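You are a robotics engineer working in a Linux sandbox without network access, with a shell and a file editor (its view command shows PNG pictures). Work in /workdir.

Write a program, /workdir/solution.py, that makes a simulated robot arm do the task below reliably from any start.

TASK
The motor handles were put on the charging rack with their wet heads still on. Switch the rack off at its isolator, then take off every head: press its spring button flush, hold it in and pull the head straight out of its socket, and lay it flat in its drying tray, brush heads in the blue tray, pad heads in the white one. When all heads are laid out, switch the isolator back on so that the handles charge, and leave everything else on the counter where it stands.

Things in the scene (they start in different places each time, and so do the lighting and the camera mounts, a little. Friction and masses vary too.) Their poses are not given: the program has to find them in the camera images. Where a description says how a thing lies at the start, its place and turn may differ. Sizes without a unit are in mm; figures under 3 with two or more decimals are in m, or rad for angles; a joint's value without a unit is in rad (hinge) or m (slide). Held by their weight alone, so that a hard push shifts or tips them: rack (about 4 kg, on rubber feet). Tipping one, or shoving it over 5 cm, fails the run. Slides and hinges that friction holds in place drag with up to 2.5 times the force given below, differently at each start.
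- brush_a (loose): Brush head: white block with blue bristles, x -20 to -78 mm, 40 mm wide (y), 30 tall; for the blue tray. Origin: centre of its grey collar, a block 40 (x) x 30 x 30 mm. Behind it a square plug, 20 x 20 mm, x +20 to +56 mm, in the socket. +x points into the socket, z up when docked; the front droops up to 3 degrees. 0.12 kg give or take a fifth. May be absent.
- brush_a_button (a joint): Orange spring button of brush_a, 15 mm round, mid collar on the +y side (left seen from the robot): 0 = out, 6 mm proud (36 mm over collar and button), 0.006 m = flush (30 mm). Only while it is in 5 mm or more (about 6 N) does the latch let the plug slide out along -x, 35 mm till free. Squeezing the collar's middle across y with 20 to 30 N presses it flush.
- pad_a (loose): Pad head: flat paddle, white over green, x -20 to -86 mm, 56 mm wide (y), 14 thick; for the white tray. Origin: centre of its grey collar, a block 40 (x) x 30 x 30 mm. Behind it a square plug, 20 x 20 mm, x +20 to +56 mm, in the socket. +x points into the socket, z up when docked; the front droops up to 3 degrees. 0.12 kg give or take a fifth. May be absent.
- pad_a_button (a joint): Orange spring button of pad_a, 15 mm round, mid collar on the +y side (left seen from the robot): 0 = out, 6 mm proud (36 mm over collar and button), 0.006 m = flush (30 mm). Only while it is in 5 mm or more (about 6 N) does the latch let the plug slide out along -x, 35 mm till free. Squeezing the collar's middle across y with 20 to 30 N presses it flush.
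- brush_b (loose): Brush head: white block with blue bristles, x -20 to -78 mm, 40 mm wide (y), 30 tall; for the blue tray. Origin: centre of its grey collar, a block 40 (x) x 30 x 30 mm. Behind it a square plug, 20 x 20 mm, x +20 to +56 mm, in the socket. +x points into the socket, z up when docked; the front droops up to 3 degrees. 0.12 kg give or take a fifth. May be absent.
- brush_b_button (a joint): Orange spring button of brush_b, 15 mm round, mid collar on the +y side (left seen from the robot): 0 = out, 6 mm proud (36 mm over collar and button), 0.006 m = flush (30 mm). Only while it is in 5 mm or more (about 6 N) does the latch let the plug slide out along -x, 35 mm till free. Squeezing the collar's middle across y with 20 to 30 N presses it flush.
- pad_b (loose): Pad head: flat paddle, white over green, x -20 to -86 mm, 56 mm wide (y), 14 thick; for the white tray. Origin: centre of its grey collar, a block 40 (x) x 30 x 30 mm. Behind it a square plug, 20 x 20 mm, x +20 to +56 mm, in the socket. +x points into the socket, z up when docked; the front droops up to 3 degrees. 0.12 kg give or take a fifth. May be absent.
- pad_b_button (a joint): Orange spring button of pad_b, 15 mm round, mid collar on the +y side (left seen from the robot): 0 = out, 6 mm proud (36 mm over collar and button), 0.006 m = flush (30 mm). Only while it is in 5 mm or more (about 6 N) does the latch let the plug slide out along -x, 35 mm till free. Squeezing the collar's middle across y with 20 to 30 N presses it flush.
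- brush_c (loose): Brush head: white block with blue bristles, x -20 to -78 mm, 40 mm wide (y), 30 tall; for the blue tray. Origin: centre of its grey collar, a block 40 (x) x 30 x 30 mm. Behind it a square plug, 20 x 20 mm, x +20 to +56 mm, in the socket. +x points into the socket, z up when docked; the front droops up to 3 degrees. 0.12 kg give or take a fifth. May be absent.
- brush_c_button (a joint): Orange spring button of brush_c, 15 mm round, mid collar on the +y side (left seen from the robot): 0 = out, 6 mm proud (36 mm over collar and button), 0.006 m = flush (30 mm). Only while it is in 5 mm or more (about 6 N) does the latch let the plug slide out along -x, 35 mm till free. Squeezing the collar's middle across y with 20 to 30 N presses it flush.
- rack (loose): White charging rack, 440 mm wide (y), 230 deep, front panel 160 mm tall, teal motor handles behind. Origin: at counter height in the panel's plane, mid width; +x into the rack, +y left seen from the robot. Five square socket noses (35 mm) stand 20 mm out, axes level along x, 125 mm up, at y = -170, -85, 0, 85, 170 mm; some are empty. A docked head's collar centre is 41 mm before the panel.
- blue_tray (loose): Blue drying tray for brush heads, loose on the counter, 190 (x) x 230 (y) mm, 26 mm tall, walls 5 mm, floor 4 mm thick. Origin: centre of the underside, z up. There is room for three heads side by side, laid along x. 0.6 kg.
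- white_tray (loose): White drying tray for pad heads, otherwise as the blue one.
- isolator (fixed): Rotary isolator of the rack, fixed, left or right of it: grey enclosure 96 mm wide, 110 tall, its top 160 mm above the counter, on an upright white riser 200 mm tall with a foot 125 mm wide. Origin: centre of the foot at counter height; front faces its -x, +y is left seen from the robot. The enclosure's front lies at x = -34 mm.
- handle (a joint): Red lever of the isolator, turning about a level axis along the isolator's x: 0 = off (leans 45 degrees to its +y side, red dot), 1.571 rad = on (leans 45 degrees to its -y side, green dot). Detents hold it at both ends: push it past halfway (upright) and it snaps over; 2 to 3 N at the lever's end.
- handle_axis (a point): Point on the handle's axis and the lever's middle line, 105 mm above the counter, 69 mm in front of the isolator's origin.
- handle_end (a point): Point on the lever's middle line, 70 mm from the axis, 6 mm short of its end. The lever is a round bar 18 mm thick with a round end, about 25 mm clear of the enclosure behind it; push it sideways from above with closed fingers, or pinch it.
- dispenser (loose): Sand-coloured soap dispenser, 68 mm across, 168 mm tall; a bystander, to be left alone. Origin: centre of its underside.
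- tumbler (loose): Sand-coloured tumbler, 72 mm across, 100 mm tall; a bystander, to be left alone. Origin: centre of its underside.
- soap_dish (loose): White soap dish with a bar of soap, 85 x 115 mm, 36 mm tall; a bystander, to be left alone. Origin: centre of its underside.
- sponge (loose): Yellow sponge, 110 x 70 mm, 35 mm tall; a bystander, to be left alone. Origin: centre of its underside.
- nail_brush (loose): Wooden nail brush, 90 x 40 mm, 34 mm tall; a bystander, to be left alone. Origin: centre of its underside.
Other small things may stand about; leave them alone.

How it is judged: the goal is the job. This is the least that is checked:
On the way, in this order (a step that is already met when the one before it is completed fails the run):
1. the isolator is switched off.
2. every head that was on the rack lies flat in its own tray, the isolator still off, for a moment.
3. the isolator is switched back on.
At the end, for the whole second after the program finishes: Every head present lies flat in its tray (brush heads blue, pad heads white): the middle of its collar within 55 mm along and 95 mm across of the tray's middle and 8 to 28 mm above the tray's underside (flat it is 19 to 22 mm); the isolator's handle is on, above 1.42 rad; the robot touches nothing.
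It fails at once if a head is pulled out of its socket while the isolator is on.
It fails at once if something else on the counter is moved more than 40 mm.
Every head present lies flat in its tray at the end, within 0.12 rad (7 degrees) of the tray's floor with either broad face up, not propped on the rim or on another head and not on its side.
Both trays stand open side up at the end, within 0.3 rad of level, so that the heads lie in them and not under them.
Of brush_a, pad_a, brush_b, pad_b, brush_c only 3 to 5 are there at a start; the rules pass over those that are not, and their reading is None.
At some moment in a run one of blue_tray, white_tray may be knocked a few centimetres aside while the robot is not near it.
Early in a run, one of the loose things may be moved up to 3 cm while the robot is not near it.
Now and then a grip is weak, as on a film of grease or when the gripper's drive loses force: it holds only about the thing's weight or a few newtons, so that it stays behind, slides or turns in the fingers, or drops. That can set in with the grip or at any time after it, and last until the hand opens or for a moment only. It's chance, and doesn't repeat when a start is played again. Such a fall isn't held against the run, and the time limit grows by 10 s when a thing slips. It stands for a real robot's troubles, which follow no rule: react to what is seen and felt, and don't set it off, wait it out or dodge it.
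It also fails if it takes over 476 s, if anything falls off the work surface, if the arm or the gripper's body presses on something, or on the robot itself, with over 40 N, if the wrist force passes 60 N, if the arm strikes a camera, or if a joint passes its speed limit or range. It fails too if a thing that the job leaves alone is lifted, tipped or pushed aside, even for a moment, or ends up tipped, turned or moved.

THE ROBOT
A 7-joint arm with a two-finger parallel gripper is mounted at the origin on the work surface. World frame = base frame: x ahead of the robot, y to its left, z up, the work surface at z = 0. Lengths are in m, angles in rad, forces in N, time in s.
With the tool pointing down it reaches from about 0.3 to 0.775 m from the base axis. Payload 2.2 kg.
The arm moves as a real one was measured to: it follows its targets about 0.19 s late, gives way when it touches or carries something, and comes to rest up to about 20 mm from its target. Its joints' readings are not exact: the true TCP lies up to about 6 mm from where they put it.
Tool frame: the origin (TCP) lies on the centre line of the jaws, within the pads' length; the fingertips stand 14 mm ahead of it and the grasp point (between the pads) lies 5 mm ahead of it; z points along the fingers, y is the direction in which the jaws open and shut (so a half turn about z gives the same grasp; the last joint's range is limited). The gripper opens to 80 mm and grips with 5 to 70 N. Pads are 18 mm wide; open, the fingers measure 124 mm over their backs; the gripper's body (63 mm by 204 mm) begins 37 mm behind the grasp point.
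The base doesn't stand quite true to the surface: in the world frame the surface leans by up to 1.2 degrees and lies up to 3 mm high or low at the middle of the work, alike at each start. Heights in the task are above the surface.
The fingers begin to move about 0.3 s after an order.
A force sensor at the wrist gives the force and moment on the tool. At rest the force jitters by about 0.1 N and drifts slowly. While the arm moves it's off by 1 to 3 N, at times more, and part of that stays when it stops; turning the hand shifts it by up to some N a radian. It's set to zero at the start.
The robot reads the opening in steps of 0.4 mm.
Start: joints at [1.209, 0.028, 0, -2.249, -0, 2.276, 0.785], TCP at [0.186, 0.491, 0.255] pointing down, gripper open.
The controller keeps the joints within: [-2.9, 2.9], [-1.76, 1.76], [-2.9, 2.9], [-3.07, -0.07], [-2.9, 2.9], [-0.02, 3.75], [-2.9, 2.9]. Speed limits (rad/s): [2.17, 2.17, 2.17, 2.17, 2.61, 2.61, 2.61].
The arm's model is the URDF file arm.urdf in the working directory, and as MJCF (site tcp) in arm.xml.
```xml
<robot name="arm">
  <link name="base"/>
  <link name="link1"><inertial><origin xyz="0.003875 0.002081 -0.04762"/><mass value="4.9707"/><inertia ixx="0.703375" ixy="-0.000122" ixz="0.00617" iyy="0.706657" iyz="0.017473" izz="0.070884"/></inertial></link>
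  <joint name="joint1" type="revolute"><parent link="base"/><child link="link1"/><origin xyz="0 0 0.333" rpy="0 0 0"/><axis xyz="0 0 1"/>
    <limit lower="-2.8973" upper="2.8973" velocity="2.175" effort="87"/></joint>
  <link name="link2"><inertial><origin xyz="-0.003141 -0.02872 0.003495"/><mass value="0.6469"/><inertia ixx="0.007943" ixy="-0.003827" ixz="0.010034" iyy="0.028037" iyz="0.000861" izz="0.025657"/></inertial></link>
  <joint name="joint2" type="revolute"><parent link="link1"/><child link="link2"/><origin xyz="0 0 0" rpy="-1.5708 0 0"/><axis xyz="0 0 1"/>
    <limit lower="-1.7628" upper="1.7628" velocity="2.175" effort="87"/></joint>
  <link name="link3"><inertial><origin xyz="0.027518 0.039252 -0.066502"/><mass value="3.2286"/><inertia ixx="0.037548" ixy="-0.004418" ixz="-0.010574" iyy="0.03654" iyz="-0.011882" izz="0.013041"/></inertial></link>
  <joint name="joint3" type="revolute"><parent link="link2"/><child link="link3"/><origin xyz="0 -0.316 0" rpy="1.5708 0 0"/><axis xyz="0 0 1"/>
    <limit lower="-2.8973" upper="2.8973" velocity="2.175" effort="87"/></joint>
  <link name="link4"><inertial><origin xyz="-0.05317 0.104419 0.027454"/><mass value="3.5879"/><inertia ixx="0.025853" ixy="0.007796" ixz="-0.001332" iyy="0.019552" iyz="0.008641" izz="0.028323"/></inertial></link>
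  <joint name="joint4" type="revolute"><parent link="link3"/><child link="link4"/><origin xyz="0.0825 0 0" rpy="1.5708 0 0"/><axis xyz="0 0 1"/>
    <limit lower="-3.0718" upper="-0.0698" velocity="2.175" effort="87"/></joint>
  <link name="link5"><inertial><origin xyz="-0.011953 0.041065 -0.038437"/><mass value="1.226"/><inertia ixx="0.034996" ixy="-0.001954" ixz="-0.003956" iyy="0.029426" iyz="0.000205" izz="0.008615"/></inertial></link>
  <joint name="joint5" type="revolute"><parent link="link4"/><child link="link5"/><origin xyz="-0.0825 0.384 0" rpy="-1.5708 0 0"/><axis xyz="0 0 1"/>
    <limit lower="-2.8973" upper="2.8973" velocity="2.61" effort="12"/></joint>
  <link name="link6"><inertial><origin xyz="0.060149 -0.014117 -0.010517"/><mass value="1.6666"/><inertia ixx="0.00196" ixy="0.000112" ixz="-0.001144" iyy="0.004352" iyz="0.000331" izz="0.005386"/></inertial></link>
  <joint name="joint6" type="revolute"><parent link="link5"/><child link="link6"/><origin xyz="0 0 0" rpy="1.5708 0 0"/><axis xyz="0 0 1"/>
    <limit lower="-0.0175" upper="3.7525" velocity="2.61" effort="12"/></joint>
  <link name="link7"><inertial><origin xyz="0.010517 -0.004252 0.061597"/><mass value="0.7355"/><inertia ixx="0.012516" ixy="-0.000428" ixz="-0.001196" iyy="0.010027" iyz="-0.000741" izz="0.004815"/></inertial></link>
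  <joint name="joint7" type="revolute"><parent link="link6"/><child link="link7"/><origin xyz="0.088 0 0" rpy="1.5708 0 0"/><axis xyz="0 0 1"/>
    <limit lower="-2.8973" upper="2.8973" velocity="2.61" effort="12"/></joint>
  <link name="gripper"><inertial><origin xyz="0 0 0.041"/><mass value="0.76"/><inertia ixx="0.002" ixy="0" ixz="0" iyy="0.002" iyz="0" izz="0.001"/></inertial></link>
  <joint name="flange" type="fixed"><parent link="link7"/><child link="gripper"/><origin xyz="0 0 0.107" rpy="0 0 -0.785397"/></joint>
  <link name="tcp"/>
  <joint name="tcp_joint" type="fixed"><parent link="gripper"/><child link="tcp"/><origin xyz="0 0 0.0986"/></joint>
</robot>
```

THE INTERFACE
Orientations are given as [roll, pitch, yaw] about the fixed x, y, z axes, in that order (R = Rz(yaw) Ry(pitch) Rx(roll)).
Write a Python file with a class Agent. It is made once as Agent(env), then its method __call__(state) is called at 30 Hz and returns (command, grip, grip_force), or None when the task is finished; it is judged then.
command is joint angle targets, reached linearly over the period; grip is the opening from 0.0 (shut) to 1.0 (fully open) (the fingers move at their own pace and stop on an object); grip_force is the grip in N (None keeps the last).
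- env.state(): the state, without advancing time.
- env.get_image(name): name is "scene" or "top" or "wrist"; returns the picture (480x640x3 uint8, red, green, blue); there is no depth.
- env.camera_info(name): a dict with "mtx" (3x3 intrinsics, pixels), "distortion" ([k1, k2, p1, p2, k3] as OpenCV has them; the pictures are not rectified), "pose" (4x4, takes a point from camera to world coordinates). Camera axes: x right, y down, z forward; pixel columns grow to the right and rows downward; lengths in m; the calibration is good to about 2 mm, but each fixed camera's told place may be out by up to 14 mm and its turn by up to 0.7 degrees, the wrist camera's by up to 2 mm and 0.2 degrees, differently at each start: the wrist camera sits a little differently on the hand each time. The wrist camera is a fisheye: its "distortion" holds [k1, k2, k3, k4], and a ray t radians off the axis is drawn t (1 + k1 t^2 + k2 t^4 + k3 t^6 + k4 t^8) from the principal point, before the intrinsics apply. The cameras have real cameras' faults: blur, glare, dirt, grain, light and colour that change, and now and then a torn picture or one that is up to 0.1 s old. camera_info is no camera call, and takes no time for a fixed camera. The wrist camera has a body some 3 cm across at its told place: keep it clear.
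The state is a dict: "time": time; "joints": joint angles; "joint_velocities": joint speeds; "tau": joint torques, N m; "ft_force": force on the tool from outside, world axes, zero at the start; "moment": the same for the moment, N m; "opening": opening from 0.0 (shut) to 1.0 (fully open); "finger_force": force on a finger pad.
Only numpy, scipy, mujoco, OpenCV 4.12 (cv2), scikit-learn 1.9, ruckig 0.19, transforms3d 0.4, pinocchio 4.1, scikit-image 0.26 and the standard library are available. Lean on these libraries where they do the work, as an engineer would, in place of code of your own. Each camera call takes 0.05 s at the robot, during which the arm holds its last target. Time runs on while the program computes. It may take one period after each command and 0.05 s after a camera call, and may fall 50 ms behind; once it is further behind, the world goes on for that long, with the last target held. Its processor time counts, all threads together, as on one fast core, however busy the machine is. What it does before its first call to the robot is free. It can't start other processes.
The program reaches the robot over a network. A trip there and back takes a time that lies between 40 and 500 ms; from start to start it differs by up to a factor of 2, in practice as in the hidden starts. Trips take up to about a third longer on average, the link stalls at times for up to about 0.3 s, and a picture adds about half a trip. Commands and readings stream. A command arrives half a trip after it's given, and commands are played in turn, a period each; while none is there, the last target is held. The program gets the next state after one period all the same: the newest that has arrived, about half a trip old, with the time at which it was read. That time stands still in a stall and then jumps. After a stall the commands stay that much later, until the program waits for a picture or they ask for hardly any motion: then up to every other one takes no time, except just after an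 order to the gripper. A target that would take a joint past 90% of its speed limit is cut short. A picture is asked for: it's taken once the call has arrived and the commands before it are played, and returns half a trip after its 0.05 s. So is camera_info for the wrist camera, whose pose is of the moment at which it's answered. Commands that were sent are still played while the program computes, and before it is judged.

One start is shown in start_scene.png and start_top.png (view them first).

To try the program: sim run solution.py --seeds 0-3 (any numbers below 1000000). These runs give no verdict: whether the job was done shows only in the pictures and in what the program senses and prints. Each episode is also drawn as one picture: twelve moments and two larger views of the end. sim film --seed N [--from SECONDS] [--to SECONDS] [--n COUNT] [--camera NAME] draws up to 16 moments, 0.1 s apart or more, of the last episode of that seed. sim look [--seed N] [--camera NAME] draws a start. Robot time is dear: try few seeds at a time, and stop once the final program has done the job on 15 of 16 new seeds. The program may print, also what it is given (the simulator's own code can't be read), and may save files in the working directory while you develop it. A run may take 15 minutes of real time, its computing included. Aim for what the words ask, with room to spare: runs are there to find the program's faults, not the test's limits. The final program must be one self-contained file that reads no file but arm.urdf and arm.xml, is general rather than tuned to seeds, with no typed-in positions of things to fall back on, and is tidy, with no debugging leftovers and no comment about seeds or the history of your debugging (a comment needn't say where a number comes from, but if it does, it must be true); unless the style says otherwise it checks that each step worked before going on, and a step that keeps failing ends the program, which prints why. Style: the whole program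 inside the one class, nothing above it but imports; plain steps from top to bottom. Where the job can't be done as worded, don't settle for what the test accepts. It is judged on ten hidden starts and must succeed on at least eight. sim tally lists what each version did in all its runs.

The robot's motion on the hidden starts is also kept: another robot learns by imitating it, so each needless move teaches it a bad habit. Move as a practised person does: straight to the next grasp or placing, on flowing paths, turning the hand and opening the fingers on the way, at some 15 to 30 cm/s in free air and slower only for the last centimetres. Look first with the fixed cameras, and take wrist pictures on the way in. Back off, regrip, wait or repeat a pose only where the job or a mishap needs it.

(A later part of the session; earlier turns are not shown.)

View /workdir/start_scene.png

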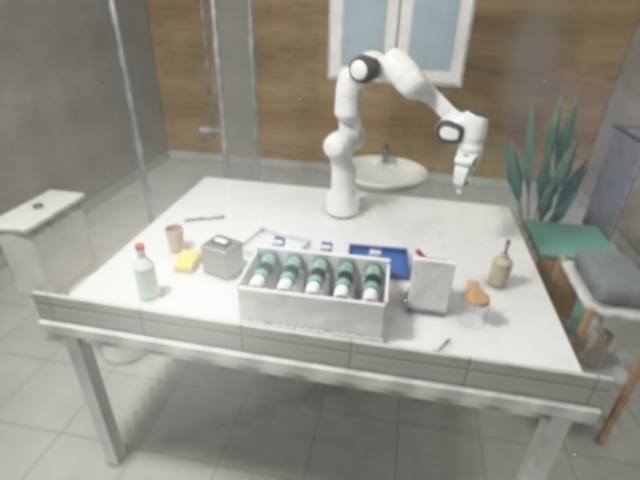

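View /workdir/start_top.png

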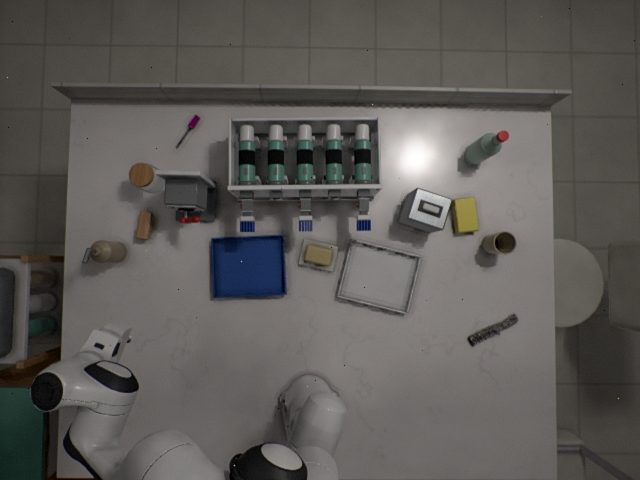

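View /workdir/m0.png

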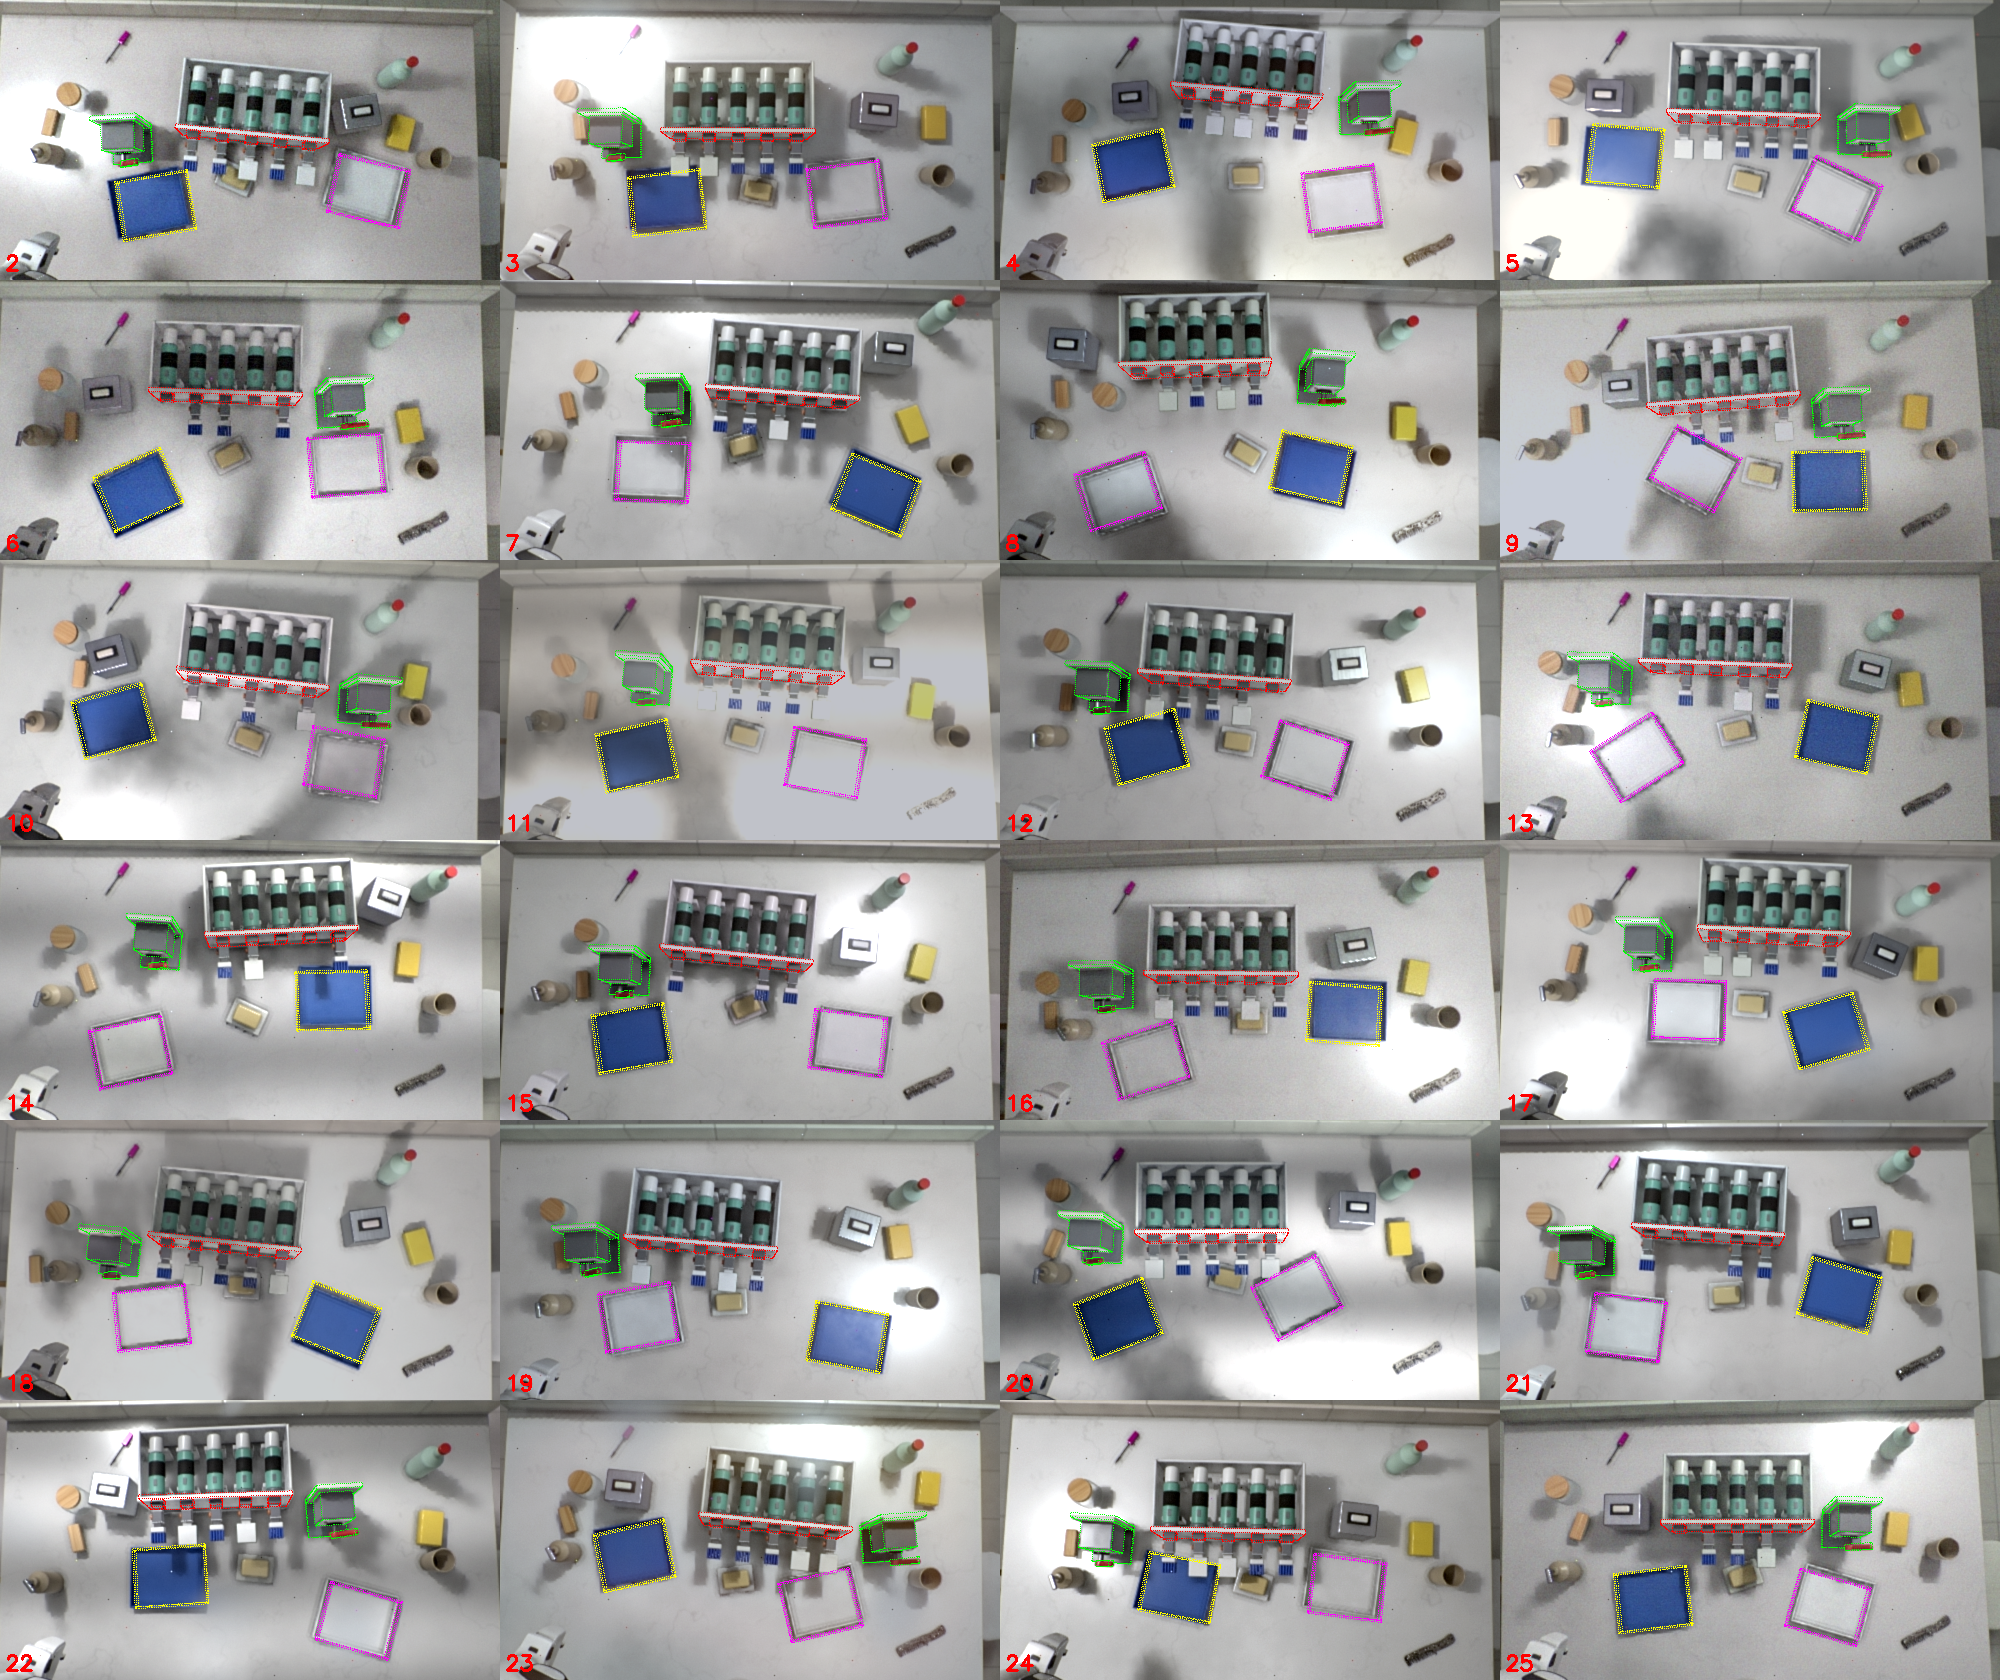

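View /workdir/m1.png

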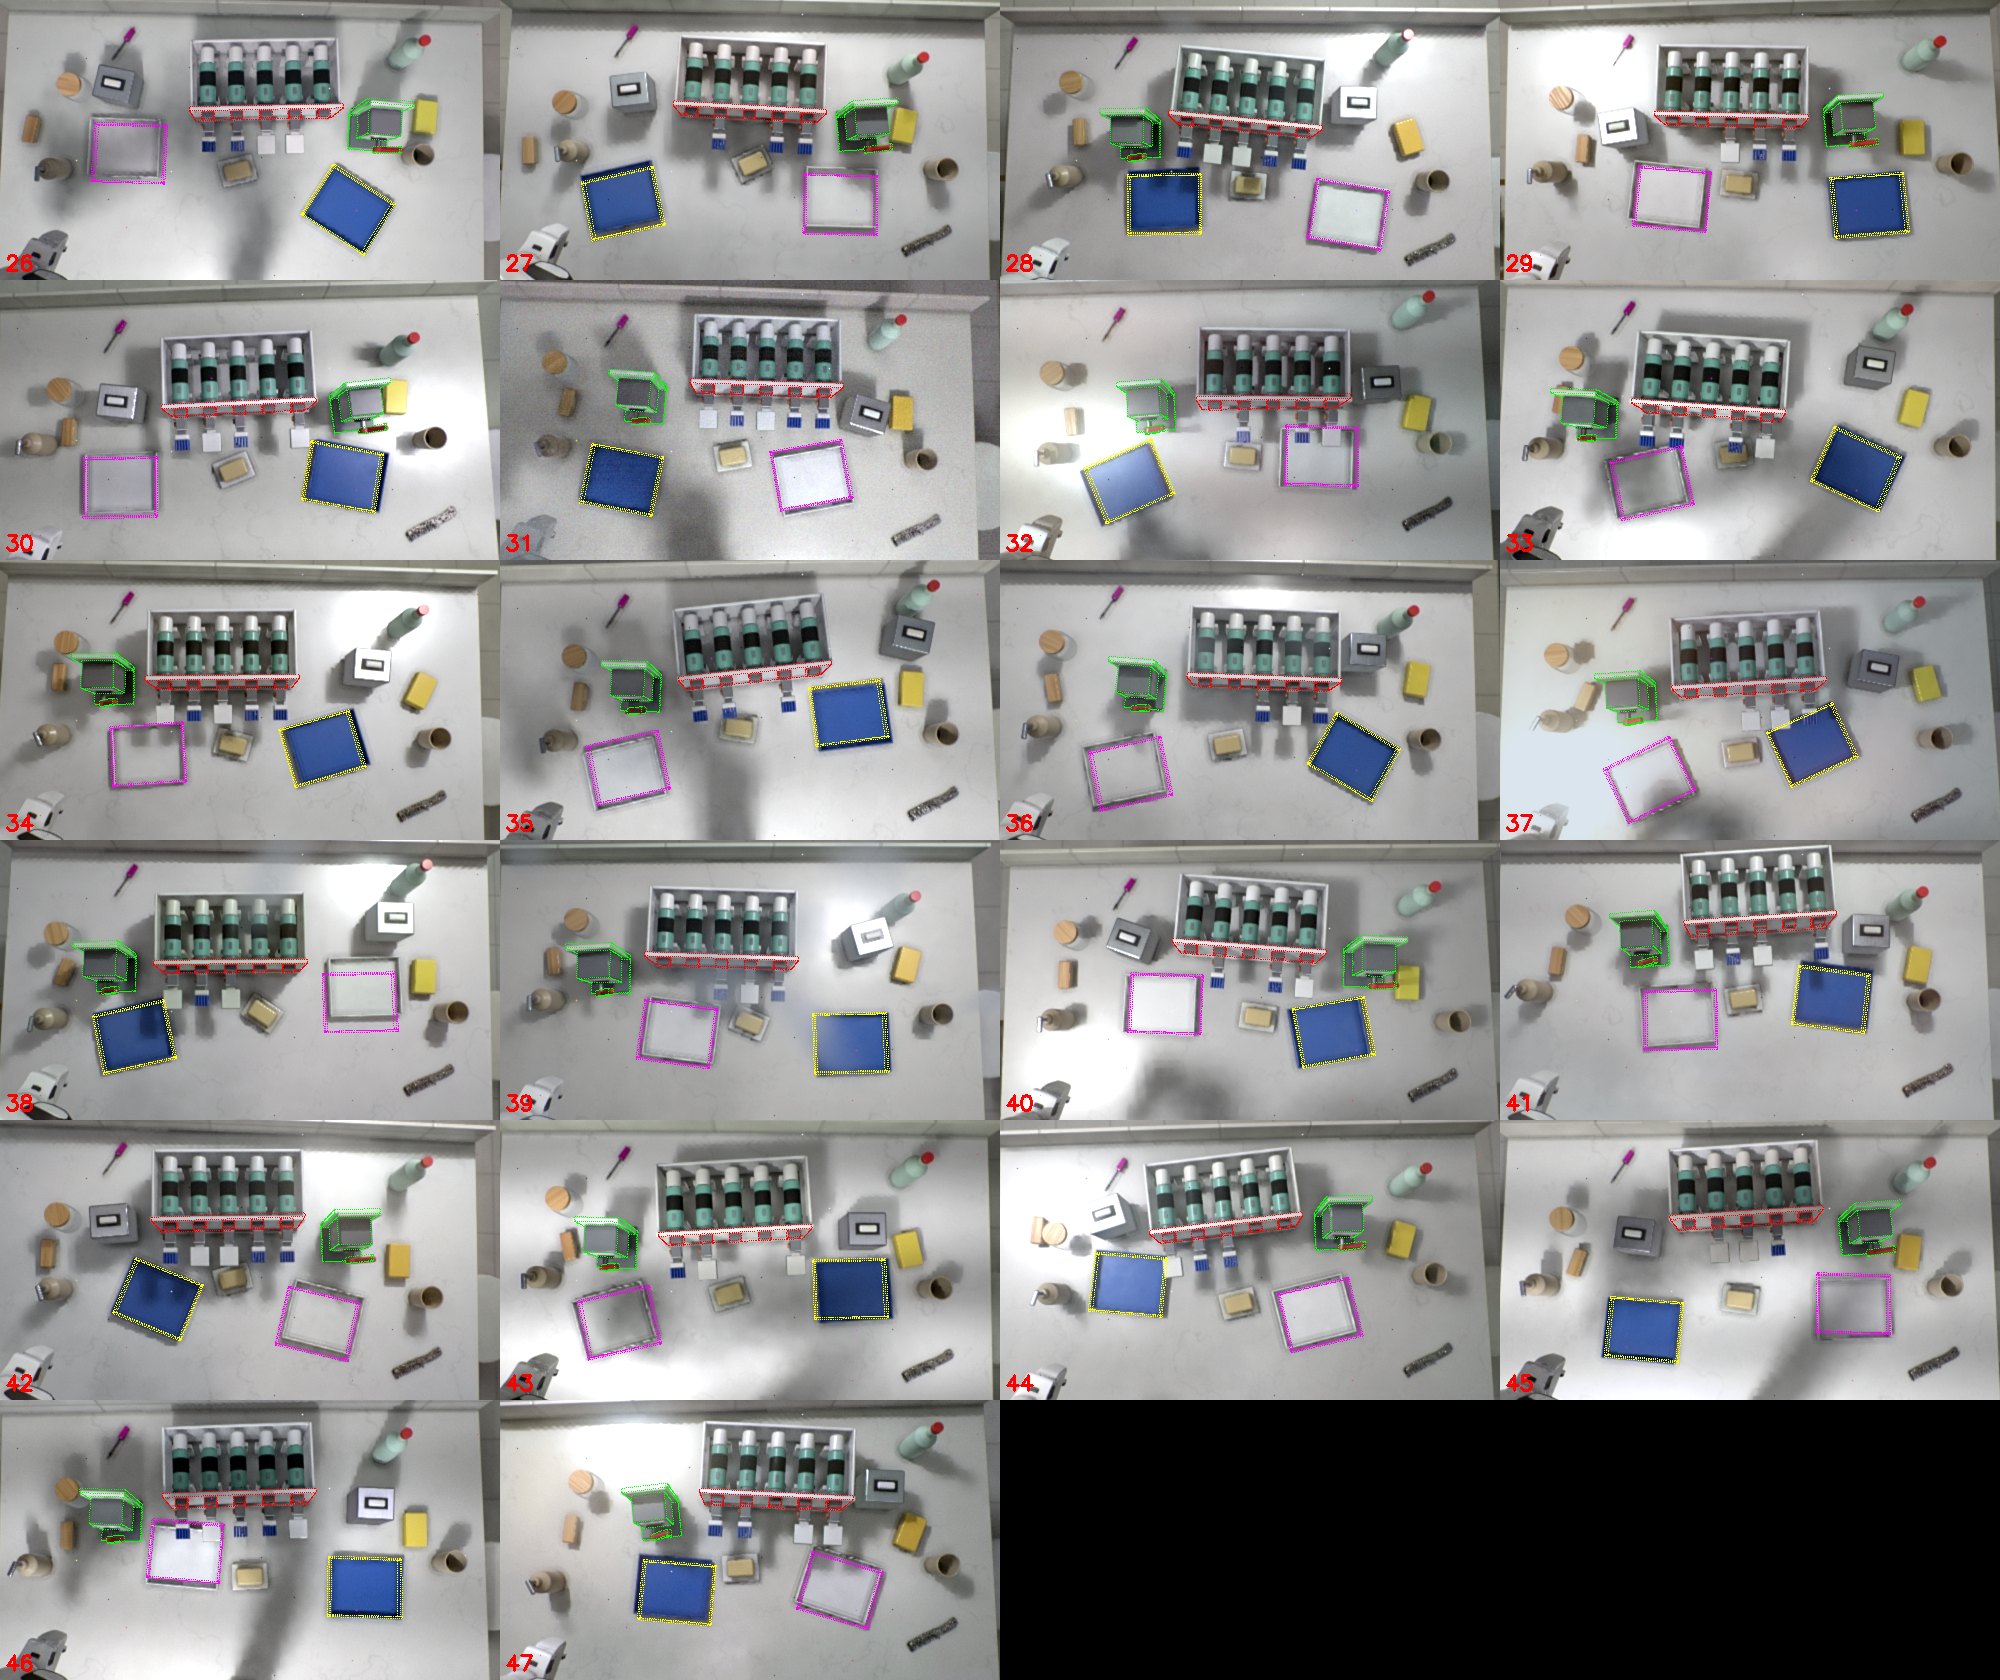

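```bash
cd /workdir; cat > t9.py <<'E'
import pickle,numpy as np,mujoco
from scipy.ndimage import gaussian_filter1d as gf
from scipy.signal import lfilter
np.set_printoptions(precision=3,suppress=True,linewidth=150)
d=pickle.load(open('data/p1.pkl','rb'));L=d['log']
t=np.array([l[0]['time'] for l in L]);q=np.array([l[0]['joints'] for l in L]);v=np.array([l[0]['joint_velocities'] for l in L]);tau=np.array([l[0]['tau'] for l in L]);c=np.array([l[1] for l in L])
m=mujoco.MjModel.from_xml_path('arm.xml');D=mujoco.MjData(m);Js=[];dyn=[];g=[]
acc=np.gradient(gf(v,1,axis=0),axis=0)*30
for k in range(len(t)):
    D.qpos[:]=q[k];D.qvel[:]=0;D.qacc[:]=0;mujoco.mj_inverse(m,D);g.append(D.qfrc_inverse.copy());D.qvel[:]=v[k];D.qacc[:]=acc[k];mujoco.mj_inverse(m,D);dyn.append(D.qfrc_inverse-g[-1])
    J=np.zeros((6,7));mujoco.mj_jacBody(m,D,J[:3],J[3:],m.nbody-1);Js.append(J)
Js=np.array(Js);dyn=np.array(dyn);g=np.array(g)
K=np.einsum('nij,i,nik->njk',Js,[400,400,400,15,15,15],Js)+np.diag([40,30,50,25,35,25,10]);B=np.einsum('nij,i,nik->njk',Js,[37,37,37,2,2,2],Js)+np.diag([4,6,5,5,3,2,1])
n=np.arange(len(t)); best=[]
for dl in np.arange(7,13,.25):
  for a in (0,.3,.5,.6,.7):
    cf=lfilter([1-a],[1,-a],c-c[0],axis=0)+c[0]; cd=np.stack([np.interp(n-dl,n,cf[:,k]) for k in range(7)],1)
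    u=np.einsum('njk,nk->nj',K,cd-q)-np.einsum('njk,nk->nj',B,v); best.append(((u-(tau-g))[20:].std(0).mean(),dl,a,u))
best.sort(key=lambda b:b[0]); print([b[:3] for b in best[:4]]); u=best[0][3]; print((u-(tau-g))[20:].std(0),(u-(tau-g))[20:].mean(0))
R=u-dyn
for k in range(7):
    s=(abs(v[:,k])>.008)&(abs(v[:,k])<.25); A=np.c_[np.sign(v[s,k]),np.ones(s.sum()),Js[s,2,k]*(k in(1,3))]; x=np.linalg.lstsq(A,R[s,k],rcond=None)[0]; print(k,x,(A@x-R[s,k]).std(),s.sum(), np.percentile(R[abs(v[:,k])<.003,k],[1,99]))
lay=pickle.load(open('data/lay.pkl','rb'))
A=np.array([np.r_[r[:2,3],np.arctan2(r[1,0],r[0,0]),(np.linalg.inv(r)@i)[0,3],abs((np.linalg.inv(r)@i)[1,3]),np.arctan2(i[1,0],i[0,0]),[x for T in tr.values() for x in (T[0,3],abs(T[1,3]),np.hypot(*T[:2,3]),np.arctan2(T[1,0],T[0,0])*np.sign(T[1,3]))]] for r,i,tr,h in lay.values()])
print(A.min(0));print(A.max(0))
E
python t9.py
```

```text
[(np.float64(0.10767673896036936), np.float64(10.5), 0.5), (np.float64(0.10890145852852938), np.float64(11.5), 0), (np.float64(0.1106158971056781), np.float64(11.0), 0.3), (np.float64(0.11275127620857064), np.float64(10.0), 0.6)]
[0.221 0.103 0.227 0.093 0.037 0.04  0.032] [-0.188  0.146 -0.139  0.23   0.013  0.082 -0.006]
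0 [ 0.928 -0.43   0.   ] 0.12174689531933164 219 [-1.369  0.524]
1 [ 1.143 -0.163  3.438] 0.11364839886704707 469 [-3.228 -0.186]
2 [0.355 0.281 0.   ] 0.4296582413477089 113 [-0.565  0.978]
3 [ 0.88  -0.452  3.391] 0.10310892608760817 506 [-0.18   2.042]
4 [ 0.778 -0.039  0.   ] 0.05584413865550926 76 [-0.882  0.827]
5 [ 0.723 -0.089  0.   ] 0.06287352955079409 304 [-0.854  0.699]
6 [ 0.534 -0.012  0.   ] 0.03818834781593895 165 [-0.543  0.543]
[ 0.538 -0.101 -0.15  -0.079  0.332 -0.1    0.292  0.2    0.427 -0.4    0.28   0.156  0.392 -0.5  ]
[0.7   0.148 0.103 0.009 0.386 0.1   0.5   0.428 0.646 0.6   0.512 0.412 0.632 0.55 ]
```

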